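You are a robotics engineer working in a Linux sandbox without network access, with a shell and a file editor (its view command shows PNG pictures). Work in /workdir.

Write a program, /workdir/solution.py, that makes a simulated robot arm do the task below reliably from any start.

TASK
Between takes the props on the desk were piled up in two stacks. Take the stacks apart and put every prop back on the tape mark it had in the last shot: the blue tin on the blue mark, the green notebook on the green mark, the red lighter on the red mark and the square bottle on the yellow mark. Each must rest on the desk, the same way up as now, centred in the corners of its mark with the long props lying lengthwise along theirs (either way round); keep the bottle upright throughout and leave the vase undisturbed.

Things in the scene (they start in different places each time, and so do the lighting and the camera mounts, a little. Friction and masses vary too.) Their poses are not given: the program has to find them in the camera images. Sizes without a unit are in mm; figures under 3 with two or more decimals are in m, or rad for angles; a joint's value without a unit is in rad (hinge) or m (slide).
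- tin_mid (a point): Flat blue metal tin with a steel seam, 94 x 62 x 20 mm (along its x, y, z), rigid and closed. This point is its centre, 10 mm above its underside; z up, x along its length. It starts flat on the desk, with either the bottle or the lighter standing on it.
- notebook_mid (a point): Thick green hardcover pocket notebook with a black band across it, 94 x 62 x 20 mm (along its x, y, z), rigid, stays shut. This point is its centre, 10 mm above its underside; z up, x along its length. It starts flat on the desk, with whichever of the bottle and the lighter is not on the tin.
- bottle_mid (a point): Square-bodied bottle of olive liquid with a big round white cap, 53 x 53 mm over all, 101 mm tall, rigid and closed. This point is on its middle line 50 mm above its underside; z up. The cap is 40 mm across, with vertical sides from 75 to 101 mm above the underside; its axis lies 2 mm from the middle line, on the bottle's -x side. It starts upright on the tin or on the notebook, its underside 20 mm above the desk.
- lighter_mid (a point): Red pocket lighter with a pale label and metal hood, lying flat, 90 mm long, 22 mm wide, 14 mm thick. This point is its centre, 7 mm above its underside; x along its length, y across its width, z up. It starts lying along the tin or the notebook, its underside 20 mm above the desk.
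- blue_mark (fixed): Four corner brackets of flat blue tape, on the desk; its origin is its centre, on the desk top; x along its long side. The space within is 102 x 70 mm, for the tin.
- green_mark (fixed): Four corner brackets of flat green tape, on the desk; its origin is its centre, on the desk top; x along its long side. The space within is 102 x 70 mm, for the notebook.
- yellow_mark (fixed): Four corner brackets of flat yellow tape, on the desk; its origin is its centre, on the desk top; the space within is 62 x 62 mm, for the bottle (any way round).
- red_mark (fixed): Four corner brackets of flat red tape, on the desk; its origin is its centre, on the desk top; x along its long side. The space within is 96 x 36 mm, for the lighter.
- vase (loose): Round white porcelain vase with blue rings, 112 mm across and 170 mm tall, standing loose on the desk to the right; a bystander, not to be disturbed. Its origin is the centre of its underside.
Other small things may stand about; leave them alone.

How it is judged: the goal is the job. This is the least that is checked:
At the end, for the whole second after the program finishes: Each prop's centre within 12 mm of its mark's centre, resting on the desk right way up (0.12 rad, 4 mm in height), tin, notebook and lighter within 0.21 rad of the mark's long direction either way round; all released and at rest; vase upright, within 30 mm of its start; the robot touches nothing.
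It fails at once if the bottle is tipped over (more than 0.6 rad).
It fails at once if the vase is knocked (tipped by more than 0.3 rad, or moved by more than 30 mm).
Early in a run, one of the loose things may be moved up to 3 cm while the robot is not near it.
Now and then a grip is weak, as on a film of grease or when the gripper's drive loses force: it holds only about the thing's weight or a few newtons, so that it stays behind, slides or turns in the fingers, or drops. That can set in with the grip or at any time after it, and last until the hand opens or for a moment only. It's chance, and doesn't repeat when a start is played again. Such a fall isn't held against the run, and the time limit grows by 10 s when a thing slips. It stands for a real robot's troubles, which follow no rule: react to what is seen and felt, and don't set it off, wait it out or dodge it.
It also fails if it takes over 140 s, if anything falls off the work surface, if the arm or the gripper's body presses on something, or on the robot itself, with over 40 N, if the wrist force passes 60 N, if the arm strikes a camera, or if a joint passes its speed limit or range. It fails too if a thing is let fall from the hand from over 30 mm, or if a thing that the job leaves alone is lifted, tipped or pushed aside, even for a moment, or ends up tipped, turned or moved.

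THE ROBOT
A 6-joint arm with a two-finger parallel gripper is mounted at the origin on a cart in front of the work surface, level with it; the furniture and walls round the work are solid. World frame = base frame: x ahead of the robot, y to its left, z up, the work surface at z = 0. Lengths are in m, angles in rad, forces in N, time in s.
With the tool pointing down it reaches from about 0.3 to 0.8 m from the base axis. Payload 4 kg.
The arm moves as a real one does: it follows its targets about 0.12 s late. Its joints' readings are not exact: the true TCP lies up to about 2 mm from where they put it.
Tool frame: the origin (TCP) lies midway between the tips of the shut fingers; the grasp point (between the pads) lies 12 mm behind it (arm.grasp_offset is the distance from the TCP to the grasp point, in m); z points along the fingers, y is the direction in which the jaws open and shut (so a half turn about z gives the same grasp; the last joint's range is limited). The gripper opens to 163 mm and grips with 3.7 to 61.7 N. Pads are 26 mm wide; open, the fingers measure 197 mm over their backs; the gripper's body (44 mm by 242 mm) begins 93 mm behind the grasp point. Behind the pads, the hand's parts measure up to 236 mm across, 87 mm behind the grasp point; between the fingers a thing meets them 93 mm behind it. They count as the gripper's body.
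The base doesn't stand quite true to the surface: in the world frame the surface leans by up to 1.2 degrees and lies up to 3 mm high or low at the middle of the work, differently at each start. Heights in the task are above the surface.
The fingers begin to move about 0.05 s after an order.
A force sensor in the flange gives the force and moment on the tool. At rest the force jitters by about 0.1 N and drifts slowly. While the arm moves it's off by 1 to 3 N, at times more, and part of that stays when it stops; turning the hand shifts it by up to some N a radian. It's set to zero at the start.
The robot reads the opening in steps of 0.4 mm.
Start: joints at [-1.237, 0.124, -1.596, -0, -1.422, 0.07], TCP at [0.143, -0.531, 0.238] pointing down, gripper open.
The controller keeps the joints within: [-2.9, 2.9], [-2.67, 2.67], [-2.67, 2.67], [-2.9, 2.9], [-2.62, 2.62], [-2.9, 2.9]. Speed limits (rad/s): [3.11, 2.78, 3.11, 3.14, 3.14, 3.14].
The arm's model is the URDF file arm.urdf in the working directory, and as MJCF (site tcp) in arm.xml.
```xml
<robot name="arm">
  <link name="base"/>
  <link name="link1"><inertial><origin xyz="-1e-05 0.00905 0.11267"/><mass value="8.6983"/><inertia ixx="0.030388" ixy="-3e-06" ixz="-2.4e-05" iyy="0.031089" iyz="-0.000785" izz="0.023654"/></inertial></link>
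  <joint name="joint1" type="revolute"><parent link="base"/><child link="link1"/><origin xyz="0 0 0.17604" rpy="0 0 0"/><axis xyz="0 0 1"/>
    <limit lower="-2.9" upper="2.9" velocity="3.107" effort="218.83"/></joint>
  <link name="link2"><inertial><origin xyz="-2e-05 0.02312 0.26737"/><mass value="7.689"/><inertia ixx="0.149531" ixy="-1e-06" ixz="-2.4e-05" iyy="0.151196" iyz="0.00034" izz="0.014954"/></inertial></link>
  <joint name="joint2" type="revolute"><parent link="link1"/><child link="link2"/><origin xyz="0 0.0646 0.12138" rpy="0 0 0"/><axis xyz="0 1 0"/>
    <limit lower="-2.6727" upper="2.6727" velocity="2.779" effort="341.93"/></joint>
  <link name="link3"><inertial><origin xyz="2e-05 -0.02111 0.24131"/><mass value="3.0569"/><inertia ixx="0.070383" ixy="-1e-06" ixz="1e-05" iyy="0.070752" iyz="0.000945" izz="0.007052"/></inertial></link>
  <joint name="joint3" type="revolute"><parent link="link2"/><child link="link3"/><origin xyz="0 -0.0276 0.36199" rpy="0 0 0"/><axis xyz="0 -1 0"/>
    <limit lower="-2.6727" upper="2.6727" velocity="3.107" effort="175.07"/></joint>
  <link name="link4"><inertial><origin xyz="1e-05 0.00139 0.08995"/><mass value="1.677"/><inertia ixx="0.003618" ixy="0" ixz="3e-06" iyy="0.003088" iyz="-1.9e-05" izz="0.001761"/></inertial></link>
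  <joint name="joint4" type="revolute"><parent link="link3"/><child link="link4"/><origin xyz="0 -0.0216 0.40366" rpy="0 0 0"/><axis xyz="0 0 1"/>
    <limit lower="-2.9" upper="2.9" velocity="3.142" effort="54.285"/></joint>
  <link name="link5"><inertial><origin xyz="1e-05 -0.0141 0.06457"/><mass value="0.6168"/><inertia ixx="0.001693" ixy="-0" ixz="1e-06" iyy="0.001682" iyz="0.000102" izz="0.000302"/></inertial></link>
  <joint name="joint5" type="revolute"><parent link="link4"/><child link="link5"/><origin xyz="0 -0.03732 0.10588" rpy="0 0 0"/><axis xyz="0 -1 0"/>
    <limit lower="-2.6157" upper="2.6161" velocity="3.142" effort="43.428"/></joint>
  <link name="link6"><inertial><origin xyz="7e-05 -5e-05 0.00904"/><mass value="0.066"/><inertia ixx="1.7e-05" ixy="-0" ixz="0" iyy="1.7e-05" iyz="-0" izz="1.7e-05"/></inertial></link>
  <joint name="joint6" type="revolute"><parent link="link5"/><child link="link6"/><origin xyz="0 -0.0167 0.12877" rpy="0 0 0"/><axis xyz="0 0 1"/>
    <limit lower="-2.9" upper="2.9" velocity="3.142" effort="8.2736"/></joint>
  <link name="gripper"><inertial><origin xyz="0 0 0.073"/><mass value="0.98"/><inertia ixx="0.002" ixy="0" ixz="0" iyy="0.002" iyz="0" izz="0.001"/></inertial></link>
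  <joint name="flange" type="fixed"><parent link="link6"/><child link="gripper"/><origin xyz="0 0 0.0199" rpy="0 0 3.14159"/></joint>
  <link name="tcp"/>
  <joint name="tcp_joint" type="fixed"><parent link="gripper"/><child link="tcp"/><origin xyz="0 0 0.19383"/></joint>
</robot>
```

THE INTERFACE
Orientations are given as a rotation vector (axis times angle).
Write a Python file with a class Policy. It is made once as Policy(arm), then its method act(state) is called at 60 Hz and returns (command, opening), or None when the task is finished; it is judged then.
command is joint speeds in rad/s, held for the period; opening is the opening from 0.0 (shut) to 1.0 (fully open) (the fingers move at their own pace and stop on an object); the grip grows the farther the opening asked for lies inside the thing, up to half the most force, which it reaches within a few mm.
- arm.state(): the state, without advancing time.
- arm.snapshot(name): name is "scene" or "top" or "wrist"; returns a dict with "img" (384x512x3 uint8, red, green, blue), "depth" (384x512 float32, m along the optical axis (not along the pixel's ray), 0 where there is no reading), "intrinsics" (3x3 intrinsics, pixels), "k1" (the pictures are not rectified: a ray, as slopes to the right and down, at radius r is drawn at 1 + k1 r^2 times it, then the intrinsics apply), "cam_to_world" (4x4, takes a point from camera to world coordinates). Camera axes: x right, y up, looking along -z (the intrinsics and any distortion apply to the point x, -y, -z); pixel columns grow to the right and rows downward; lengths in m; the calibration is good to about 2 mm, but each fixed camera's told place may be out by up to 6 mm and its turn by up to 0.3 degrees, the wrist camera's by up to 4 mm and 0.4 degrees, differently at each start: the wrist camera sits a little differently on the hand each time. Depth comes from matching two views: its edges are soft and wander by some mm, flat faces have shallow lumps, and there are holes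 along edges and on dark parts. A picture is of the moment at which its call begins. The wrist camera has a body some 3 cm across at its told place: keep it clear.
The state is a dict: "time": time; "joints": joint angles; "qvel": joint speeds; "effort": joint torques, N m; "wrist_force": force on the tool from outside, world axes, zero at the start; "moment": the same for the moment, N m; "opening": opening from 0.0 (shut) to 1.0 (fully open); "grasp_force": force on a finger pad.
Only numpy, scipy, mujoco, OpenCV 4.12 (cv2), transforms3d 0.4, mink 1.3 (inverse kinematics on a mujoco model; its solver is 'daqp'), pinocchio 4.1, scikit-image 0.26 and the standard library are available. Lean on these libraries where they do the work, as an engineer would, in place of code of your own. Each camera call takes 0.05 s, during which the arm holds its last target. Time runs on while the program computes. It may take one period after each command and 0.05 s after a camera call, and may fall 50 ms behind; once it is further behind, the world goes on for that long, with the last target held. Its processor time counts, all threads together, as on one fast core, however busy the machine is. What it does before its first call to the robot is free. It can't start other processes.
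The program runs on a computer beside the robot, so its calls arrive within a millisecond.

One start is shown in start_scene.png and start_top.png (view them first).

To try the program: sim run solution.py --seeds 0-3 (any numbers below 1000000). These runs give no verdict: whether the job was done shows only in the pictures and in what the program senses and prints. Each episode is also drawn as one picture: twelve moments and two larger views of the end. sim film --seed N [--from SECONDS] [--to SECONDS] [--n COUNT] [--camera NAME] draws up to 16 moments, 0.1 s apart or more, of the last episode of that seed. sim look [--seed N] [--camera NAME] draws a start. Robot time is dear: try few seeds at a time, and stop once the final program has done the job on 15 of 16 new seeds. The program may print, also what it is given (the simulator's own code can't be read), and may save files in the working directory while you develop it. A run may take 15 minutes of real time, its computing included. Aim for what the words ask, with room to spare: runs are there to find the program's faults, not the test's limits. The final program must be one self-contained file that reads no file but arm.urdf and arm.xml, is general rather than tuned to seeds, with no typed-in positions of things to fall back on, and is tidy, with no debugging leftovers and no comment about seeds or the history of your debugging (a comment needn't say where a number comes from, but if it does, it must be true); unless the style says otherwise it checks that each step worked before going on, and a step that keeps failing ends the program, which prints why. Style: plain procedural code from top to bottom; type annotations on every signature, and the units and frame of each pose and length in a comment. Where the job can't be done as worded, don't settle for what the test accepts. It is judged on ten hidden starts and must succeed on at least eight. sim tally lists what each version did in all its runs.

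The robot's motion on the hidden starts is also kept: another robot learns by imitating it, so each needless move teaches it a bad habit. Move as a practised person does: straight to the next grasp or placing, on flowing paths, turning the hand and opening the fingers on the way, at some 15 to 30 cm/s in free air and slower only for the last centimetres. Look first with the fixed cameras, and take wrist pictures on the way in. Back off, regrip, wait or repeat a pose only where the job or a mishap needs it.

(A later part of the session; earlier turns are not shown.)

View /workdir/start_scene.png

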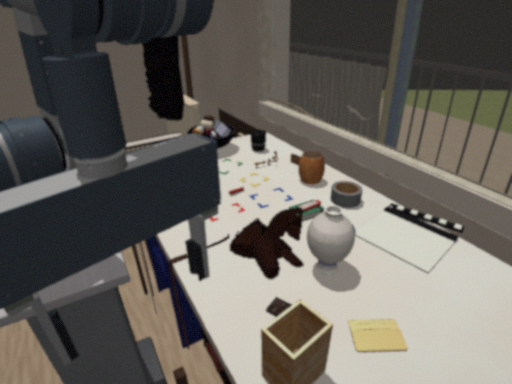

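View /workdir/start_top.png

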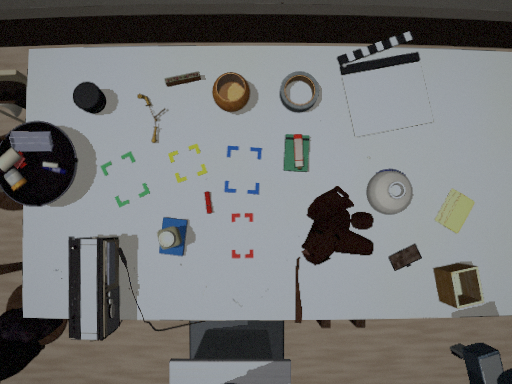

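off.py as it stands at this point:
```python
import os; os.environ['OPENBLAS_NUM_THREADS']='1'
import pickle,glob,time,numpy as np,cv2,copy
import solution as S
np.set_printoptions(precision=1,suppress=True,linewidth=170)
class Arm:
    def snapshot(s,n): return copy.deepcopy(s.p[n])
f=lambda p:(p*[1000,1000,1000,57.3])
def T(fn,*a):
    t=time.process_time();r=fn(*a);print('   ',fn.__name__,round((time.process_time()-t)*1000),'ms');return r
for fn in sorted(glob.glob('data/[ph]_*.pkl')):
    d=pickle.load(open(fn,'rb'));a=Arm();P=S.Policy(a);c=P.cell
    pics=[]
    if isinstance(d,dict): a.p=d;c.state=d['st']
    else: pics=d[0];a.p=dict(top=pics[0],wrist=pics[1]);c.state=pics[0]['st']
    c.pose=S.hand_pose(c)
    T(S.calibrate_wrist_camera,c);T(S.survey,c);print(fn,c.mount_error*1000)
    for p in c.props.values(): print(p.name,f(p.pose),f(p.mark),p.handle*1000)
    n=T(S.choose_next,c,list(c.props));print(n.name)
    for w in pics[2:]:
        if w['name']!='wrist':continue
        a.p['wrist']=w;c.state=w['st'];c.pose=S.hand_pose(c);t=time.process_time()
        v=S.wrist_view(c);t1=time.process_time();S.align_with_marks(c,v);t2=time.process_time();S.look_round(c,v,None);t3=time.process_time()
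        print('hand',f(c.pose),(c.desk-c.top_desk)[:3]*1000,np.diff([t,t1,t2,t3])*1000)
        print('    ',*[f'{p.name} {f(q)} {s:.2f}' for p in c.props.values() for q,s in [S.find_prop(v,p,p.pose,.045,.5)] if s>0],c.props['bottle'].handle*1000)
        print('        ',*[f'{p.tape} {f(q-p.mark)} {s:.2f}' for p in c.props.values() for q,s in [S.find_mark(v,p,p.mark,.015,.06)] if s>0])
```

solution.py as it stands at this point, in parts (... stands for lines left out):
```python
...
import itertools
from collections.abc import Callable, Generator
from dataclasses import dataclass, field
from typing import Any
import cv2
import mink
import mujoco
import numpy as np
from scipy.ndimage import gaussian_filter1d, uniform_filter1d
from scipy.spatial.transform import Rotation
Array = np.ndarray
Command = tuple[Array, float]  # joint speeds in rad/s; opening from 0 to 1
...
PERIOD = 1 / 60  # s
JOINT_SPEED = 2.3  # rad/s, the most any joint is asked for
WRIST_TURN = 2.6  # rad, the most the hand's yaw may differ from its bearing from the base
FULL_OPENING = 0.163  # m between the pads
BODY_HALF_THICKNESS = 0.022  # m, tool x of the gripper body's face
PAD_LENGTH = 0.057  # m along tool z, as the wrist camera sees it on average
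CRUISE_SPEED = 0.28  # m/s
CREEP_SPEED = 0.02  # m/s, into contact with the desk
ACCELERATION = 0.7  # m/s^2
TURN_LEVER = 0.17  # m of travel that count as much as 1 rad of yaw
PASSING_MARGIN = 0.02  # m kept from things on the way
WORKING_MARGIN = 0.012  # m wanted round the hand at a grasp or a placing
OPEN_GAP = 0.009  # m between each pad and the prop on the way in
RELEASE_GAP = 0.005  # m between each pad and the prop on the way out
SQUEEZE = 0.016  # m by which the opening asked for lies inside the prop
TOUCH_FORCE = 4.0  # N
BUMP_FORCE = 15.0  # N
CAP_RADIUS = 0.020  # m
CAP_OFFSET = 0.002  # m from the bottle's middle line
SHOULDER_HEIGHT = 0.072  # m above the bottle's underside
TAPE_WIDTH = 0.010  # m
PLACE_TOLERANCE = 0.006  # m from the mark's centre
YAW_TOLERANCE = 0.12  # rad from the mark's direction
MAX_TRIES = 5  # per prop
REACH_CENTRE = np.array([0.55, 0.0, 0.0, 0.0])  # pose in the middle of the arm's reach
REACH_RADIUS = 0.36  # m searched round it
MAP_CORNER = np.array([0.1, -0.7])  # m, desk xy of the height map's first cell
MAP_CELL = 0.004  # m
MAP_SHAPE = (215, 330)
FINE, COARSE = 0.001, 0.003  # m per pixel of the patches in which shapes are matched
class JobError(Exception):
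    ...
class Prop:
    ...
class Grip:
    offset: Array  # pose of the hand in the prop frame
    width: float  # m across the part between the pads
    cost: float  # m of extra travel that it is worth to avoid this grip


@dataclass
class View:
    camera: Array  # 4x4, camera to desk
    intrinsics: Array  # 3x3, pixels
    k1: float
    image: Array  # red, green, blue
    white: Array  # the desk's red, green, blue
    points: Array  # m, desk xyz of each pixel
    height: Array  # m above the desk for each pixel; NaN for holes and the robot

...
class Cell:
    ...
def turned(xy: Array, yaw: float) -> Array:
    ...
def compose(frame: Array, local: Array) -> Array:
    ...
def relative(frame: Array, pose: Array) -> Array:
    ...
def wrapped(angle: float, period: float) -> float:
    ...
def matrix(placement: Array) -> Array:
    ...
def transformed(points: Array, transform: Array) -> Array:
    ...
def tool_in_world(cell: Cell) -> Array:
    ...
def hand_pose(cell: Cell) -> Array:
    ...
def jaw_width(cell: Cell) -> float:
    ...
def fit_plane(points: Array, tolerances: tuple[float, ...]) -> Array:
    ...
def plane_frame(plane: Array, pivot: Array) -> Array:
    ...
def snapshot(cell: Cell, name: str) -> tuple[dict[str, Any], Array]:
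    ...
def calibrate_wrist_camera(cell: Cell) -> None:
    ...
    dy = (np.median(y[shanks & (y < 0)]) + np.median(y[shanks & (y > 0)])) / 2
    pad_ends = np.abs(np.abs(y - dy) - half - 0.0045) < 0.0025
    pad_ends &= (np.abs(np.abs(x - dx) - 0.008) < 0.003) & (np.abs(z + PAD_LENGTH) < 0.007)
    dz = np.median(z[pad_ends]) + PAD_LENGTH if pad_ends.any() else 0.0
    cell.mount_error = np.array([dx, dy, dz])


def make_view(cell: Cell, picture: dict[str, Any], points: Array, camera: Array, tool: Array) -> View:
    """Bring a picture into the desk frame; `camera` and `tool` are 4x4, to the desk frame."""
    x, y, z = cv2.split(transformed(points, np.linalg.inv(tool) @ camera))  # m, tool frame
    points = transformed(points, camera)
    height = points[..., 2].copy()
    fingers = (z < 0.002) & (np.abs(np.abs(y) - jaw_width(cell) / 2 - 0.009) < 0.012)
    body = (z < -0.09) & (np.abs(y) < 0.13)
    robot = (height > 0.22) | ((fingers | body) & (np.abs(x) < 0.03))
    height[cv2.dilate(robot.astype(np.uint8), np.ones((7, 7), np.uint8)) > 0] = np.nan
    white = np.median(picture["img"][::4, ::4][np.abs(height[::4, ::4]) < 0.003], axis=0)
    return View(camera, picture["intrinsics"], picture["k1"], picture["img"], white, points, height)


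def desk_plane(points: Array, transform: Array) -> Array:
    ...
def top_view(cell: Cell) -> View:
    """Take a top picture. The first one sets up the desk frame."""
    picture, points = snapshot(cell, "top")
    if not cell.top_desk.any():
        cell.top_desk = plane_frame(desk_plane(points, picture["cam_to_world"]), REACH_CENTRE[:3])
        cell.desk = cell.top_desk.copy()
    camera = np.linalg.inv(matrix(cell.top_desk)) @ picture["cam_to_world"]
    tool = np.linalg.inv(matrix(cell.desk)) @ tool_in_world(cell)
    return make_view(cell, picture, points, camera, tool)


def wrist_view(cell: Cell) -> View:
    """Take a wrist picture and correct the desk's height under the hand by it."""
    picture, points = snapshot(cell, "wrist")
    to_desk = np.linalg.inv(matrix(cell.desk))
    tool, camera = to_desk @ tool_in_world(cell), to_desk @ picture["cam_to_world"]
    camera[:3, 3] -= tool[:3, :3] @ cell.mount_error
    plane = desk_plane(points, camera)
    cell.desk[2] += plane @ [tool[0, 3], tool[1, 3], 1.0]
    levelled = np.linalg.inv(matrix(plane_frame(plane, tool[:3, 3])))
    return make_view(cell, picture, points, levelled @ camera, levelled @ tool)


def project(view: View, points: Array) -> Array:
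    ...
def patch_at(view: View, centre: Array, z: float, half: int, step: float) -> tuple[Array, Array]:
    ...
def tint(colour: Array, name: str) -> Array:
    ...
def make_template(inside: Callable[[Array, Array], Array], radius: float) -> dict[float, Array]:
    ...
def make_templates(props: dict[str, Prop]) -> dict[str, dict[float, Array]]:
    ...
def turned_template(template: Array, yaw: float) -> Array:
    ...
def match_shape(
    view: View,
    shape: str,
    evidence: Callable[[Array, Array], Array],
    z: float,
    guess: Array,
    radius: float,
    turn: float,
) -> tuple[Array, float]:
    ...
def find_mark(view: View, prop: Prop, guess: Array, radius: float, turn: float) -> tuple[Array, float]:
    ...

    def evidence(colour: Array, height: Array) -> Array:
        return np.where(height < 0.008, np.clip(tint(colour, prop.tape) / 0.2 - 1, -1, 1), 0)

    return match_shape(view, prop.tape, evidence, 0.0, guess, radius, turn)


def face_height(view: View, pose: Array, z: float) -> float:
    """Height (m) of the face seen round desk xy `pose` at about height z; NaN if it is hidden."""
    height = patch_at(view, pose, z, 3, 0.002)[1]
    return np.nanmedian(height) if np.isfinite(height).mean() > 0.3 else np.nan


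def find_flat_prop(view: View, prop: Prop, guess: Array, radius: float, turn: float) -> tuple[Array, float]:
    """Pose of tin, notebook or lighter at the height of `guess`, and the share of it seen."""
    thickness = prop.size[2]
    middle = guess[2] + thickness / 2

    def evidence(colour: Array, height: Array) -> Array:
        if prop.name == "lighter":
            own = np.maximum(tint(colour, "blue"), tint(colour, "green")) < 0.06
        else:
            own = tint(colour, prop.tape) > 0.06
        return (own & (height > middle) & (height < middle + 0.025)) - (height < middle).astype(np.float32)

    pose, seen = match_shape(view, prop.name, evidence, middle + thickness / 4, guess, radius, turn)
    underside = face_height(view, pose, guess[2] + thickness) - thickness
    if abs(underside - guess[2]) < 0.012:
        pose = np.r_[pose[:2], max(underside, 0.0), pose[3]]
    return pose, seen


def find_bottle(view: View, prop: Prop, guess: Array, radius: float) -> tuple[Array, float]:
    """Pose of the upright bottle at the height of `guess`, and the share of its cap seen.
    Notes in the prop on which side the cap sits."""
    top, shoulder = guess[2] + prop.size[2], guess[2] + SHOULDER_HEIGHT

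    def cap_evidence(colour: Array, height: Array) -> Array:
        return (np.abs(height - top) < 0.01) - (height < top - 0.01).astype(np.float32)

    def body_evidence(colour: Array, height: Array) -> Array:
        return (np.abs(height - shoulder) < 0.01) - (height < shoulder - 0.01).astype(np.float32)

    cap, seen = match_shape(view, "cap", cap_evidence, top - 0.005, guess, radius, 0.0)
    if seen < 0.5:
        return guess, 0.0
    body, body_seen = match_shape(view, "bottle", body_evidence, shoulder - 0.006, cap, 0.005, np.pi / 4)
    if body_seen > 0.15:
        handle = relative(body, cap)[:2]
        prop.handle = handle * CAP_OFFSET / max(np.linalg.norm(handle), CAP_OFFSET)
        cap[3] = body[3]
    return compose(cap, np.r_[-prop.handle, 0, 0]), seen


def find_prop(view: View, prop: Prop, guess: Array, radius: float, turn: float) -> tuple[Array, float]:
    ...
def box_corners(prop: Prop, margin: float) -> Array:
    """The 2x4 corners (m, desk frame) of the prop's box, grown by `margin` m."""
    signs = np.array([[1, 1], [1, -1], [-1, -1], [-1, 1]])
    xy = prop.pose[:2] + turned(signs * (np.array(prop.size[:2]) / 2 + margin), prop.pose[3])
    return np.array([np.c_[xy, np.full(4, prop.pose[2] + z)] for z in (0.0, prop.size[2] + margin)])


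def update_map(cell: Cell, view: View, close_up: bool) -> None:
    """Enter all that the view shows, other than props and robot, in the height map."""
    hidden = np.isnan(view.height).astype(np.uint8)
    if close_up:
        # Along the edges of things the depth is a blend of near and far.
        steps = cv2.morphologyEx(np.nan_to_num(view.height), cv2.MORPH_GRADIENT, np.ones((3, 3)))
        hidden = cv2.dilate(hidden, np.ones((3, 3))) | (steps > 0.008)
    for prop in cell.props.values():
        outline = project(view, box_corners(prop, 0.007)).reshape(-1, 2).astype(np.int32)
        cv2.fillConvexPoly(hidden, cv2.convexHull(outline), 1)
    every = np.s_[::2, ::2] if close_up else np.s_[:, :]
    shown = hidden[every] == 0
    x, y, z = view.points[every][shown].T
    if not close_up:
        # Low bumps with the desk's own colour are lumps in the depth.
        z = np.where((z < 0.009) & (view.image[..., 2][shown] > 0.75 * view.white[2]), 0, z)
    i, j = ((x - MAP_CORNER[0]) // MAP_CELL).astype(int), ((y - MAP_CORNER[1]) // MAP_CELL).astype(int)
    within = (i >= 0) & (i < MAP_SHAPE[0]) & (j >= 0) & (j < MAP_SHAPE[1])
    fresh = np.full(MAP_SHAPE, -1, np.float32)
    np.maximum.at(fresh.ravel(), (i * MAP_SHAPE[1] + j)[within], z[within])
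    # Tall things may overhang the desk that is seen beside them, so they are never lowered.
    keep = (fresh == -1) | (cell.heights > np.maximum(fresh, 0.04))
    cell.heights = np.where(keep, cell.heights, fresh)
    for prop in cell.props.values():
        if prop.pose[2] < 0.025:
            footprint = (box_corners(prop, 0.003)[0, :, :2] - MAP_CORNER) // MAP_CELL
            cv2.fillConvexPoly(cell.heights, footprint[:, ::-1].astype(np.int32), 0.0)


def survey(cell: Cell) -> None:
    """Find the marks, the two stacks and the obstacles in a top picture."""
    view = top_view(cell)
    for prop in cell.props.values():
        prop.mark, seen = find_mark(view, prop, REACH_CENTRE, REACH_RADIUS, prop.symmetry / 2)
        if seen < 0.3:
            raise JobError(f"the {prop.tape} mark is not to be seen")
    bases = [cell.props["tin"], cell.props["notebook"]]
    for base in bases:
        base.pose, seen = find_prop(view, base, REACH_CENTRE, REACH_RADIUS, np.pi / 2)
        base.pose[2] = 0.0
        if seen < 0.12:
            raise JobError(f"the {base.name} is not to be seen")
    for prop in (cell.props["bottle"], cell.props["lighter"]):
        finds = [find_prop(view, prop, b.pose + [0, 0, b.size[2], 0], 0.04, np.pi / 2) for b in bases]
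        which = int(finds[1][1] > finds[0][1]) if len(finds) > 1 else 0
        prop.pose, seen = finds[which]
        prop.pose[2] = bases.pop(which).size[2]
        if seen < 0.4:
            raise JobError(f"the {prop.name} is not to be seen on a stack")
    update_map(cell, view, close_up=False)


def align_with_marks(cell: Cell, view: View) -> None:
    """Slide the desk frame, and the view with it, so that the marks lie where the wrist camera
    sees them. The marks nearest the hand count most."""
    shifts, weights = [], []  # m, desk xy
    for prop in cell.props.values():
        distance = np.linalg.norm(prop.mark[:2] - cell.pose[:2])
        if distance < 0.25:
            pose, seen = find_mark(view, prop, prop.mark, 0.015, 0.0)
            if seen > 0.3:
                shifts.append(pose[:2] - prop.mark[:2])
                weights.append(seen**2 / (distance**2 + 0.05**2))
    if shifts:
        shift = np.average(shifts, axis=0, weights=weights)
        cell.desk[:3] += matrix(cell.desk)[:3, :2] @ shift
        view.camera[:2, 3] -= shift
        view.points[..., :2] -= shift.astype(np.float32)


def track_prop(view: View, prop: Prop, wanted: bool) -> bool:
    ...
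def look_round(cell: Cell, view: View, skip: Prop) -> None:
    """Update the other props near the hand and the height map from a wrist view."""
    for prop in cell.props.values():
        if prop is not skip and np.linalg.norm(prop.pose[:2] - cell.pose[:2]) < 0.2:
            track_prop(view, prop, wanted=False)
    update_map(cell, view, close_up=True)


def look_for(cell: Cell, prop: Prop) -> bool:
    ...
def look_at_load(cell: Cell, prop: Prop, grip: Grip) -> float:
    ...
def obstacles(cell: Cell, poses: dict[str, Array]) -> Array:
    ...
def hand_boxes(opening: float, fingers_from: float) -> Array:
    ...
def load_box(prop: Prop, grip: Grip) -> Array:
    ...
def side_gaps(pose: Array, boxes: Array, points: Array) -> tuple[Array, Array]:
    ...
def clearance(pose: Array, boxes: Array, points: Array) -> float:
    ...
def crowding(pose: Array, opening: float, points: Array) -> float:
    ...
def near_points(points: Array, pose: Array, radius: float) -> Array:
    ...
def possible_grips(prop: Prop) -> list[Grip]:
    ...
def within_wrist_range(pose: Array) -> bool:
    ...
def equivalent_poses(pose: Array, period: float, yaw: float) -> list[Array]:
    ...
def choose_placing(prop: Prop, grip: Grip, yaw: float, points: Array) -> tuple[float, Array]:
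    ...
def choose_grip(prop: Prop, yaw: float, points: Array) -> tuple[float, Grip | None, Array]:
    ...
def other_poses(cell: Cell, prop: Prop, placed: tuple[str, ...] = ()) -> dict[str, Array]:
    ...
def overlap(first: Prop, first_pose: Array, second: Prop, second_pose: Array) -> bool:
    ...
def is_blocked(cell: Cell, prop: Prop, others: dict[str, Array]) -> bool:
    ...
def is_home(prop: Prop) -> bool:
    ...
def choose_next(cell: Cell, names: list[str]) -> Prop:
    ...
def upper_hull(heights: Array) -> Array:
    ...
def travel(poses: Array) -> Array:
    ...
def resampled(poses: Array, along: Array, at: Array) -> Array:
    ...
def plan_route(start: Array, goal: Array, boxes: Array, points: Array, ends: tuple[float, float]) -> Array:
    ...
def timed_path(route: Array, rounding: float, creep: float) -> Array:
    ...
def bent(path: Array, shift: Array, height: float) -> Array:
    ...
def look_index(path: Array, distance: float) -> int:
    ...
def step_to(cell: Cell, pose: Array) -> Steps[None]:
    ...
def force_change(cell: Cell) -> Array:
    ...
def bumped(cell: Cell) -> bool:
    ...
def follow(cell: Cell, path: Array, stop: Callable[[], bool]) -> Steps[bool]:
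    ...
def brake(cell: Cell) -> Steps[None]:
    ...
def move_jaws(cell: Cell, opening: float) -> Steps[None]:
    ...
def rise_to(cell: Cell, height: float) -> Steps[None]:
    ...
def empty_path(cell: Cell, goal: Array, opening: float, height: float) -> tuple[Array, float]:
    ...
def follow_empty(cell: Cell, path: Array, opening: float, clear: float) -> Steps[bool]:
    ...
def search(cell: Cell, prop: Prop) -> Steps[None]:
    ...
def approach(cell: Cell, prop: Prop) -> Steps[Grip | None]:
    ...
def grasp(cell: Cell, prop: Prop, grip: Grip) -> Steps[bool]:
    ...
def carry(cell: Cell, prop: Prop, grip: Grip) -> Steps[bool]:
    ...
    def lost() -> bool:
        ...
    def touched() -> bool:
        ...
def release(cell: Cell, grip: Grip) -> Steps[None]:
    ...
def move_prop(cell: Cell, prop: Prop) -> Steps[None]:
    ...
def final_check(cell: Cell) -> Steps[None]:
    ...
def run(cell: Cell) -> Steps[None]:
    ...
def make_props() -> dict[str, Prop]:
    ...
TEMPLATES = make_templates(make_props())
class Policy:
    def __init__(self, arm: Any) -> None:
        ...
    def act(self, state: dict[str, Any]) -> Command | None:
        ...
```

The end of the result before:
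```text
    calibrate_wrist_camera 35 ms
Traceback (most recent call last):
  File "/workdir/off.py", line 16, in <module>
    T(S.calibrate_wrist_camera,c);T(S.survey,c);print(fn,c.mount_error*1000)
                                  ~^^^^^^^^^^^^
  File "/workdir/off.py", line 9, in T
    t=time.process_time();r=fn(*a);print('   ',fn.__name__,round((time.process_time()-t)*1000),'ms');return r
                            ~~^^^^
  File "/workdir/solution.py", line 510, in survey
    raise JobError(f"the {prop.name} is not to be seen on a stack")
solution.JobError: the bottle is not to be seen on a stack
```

```bash
cd /workdir; cat > off2.py <<'E'
exec(open('off.py').read().split('for fn in')[0])
rows=[]
for fn in sorted(glob.glob('data/[ph]_*.pkl')):
    d=pickle.load(open(fn,'rb'));a=Arm();P=S.Policy(a);c=P.cell
    if isinstance(d,dict): a.p=d;c.state=d['st']
    else: pics=d[0];a.p=dict(top=pics[0],wrist=pics[1]);c.state=pics[0]['st']
    v=S.top_view(c);row=[]
    for n in('tin','notebook'):
        q,s=S.find_prop(v,c.props[n],S.REACH_CENTRE,S.REACH_RADIUS,np.pi/2);print(n,f(q),s);q[2]=.02
        for m in('bottle','lighter'):
            r=S.find_prop(v,c.props[m],q,.04,np.pi/2);print('   ',m,f(r[0]),r[1])
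        col,h=S.patch_at(v,q,.03,80,.001)
        row+=[np.clip(col[...,::-1]*170,0,255).astype('uint8'),cv2.applyColorMap(np.clip(np.nan_to_num(h)/.13*255,0,255).astype('uint8'),cv2.COLORMAP_TURBO)]
    rows.append(np.hstack(row))
cv2.imwrite('m.png',np.vstack(rows))
E
python off2.py
```

View /workdir/m.png

```text
tin [476.5 132.3  11.2  -7.4] 0.6160834
    bottle [476.5 132.3  20.   -7.4] 0.0
    lighter [475.5 130.8  17.1  -1.8] 0.635727
notebook [635.6 -32.2   0.   -8.8] 0.37866083
    bottle [635.6 -32.2  20.   -8.8] 0.0
    lighter [635.6 -32.2  20.   -8.8] 0.0
tin [456.4 -24.5   0.  -10.3] 0.37421453
    bottle [460.6 -25.   20.  -10.3] 0.5445058
    lighter [456.4 -24.5  20.  -10.3] 0.0
notebook [646.2 134.1   0.  -25.1] 0.6044171
    bottle [646.2 134.1  20.  -25.1] 0.0
    lighter [644.5 134.9  19.8 -29.9] 0.7905576
tin [625.2 273.1   0.  -19.1] 0.45510238
    bottle [626.4 272.6  20.  -46.7] 0.5496199
    lighter [ 613.1  291.1   20.  -111.4] 0.0
notebook [484.  -11.9   0.  -23.3] 0.57455844
    bottle [484.  -11.9  20.  -23.3] 0.0
    lighter [484.2 -11.8  18.2 -21.6] 0.5867398
tin [462.9 -16.5  10.4  22.5] 0.6259692
    bottle [462.9 -16.5  20.   22.5] 0.0
    lighter [462.7 -19.4  16.7  -2.6] 0.7158877
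notebook [640.3 137.    0.   -7.1] 0.4083611
    bottle [632.8 139.9  20.   -7.1] 0.65595114
    lighter [640.3 137.   20.   -7.1] 0.0
tin [457.7 123.7   0.    7.2] 0.39959055
    bottle [453.3 126.2  20.  -14.2] 0.7886015
    lighter [457.7 123.7  20.    7.2] 0.0
notebook [644.6 -24.5  11.5 -17.3] 0.55346304
    bottle [644.6 -24.5  20.  -17.3] 0.0
    lighter [643.2 -19.2  19.  -11.4] 0.54856265
tin [673.9 -21.5  10.8 -25.8] 0.6285376
    bottle [673.9 -21.5  20.  -25.8] 0.0
    lighter [677.3 -23.7  16.1  13. ] 0.40249646
notebook [671.  109.9   0.   12. ] 0.339816
    bottle [666.1 108.7  20.   12. ] 0.68850917
    lighter [671.  109.9  20.   12. ] 0.0
```

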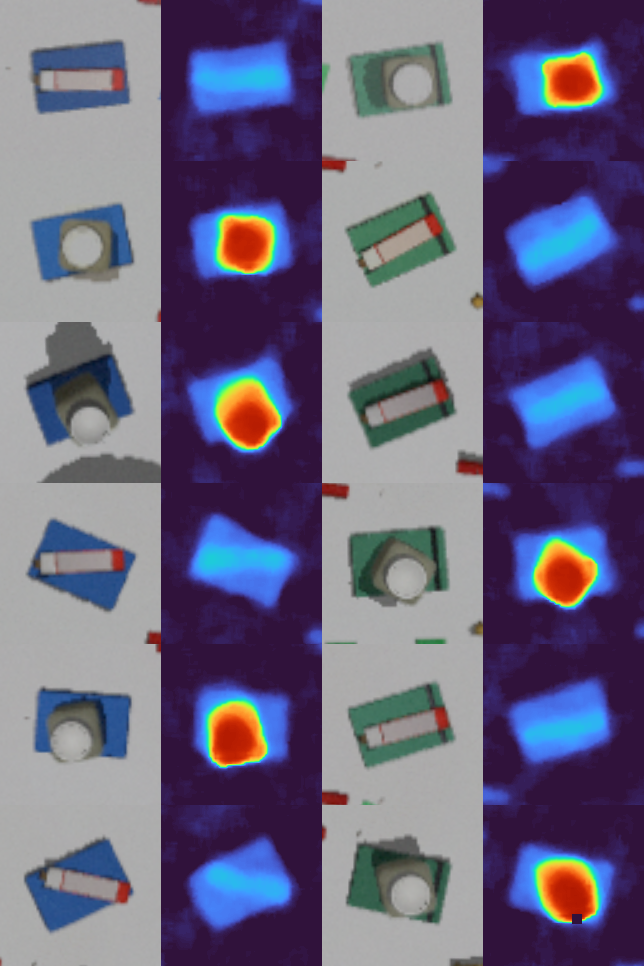

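```bash
cd /workdir; cat > ed.py <<'E'
import sys
def rep(a,b,cnt=1):
    s=open('solution.py').read()
    assert s.count(a)>=1,('missing',a)
    assert cnt==0 or s.count(a)==cnt,('many',a,s.count(a))
    open('solution.py','w').write(s.replace(a,b))
def between(a,b,new):
    s=open('solution.py').read();i=s.index(a);j=s.index(b,i)
    open('solution.py','w').write(s[:i]+new+s[j:])
E
cat > e.py <<'E'
from ed import *
rep('''class View:
''','''class View:
    close_up: bool  # from the wrist camera, whose depth is far sharper than the top camera's
''')
rep('''def make_view(cell: Cell, picture: dict[str, Any], points: Array, camera: Array, tool: Array) -> View:''','''def make_view(
    cell: Cell, picture: dict[str, Any], points: Array, camera: Array, tool: Array, close_up: bool
) -> View:''')
rep('''    return View(camera, picture["intrinsics"], picture["k1"], picture["img"], white, points, height)''','''    lens = picture["intrinsics"], picture["k1"]
    return View(close_up, camera, *lens, picture["img"], white, points, height)''')
rep('points, camera, tool)\n\n','points, camera, tool, close_up=False)\n\n')
rep('levelled @ tool)','levelled @ tool, close_up=True)')
rep('view: View, close_up: bool) -> None','view: View) -> None')
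rep('    if close_up:','    if view.close_up:');rep('if close_up else','if view.close_up else');rep('if not close_up','if not view.close_up')
rep('view, close_up=False)','view)');rep('view, close_up=True)','view)')
between('def face_height','def find_bottle','''def find_flat_prop(view: View, prop: Prop, guess: Array, radius: float, turn: float) -> tuple[Array, float]:
    """Pose of tin, notebook or lighter at the height of `guess`, and the share of it seen."""
    thickness = prop.size[2]
    middle = guess[2] + thickness / 2  # m
    lowest = middle if view.close_up else max(middle - 0.015, 0.005)  # m

    def evidence(colour: Array, height: Array) -> Array:
        low = height < lowest
        if prop.name == "lighter":
            own = np.maximum(tint(colour, "blue"), tint(colour, "green")) < 0.06
            low |= ~own & (height < middle + 0.005) & (guess[2] > 0.01)
        else:
            own = tint(colour, prop.tape) > 0.06
        return (own & (height > lowest) & (height < middle + 0.025)) - low.astype(np.float32)

    pose, seen = match_shape(view, prop.name, evidence, middle + thickness / 4, guess, radius, turn)
    if seen > 0 and view.close_up:
        colour, height = patch_at(view, pose, middle + thickness / 2, 14, COARSE)
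        face = evidence(colour, height) > 0
        if face.any():
            pose[2] = max(np.median(height[face]) - thickness, 0.0)
    return pose, seen


''')
rep('''        return (np.abs(height - top) < 0.01) - (height < top - 0.01).astype(np.float32)''','''        return (np.abs(height - top) < band) - (height < top - band).astype(np.float32)''')
rep('''guess[2] + SHOULDER_HEIGHT
''','''guess[2] + SHOULDER_HEIGHT  # m
    band = 0.012 if view.close_up else 0.02  # m
''')
rep('cap_evidence, top - 0.005,','cap_evidence, top - 0.006,')
rep('''    body, body_seen = match''','''    if not view.close_up:
        return cap, seen
    body, body_seen = match''')
rep("        base.pose[2] = 0.0\n","")
rep('''        which = int(finds[1][1] > finds[0][1]) if len(finds) > 1 else 0
        prop.pose, seen = finds[which]
        prop.pose[2] = bases.pop(which).size[2]
''','''        which = int(np.argmax([seen for _, seen in finds]))
        prop.pose, seen = finds[which]
        bases.pop(which)
''')
E
python e.py; python off.py
```

```text
    calibrate_wrist_camera 38 ms
Traceback (most recent call last):
  File "/workdir/off.py", line 16, in <module>
    T(S.calibrate_wrist_camera,c);T(S.survey,c);print(fn,c.mount_error*1000)
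                                  ~^^^^^^^^^^^^
  File "/workdir/off.py", line 9, in T
    t=time.process_time();r=fn(*a);print('   ',fn.__name__,round((time.process_time()-t)*1000),'ms');return r
                            ~~^^^^
  File "/workdir/solution.py", line 508, in survey
    raise JobError(f"the {base.name} is not to be seen")
solution.JobError: the notebook is not to be seen
```

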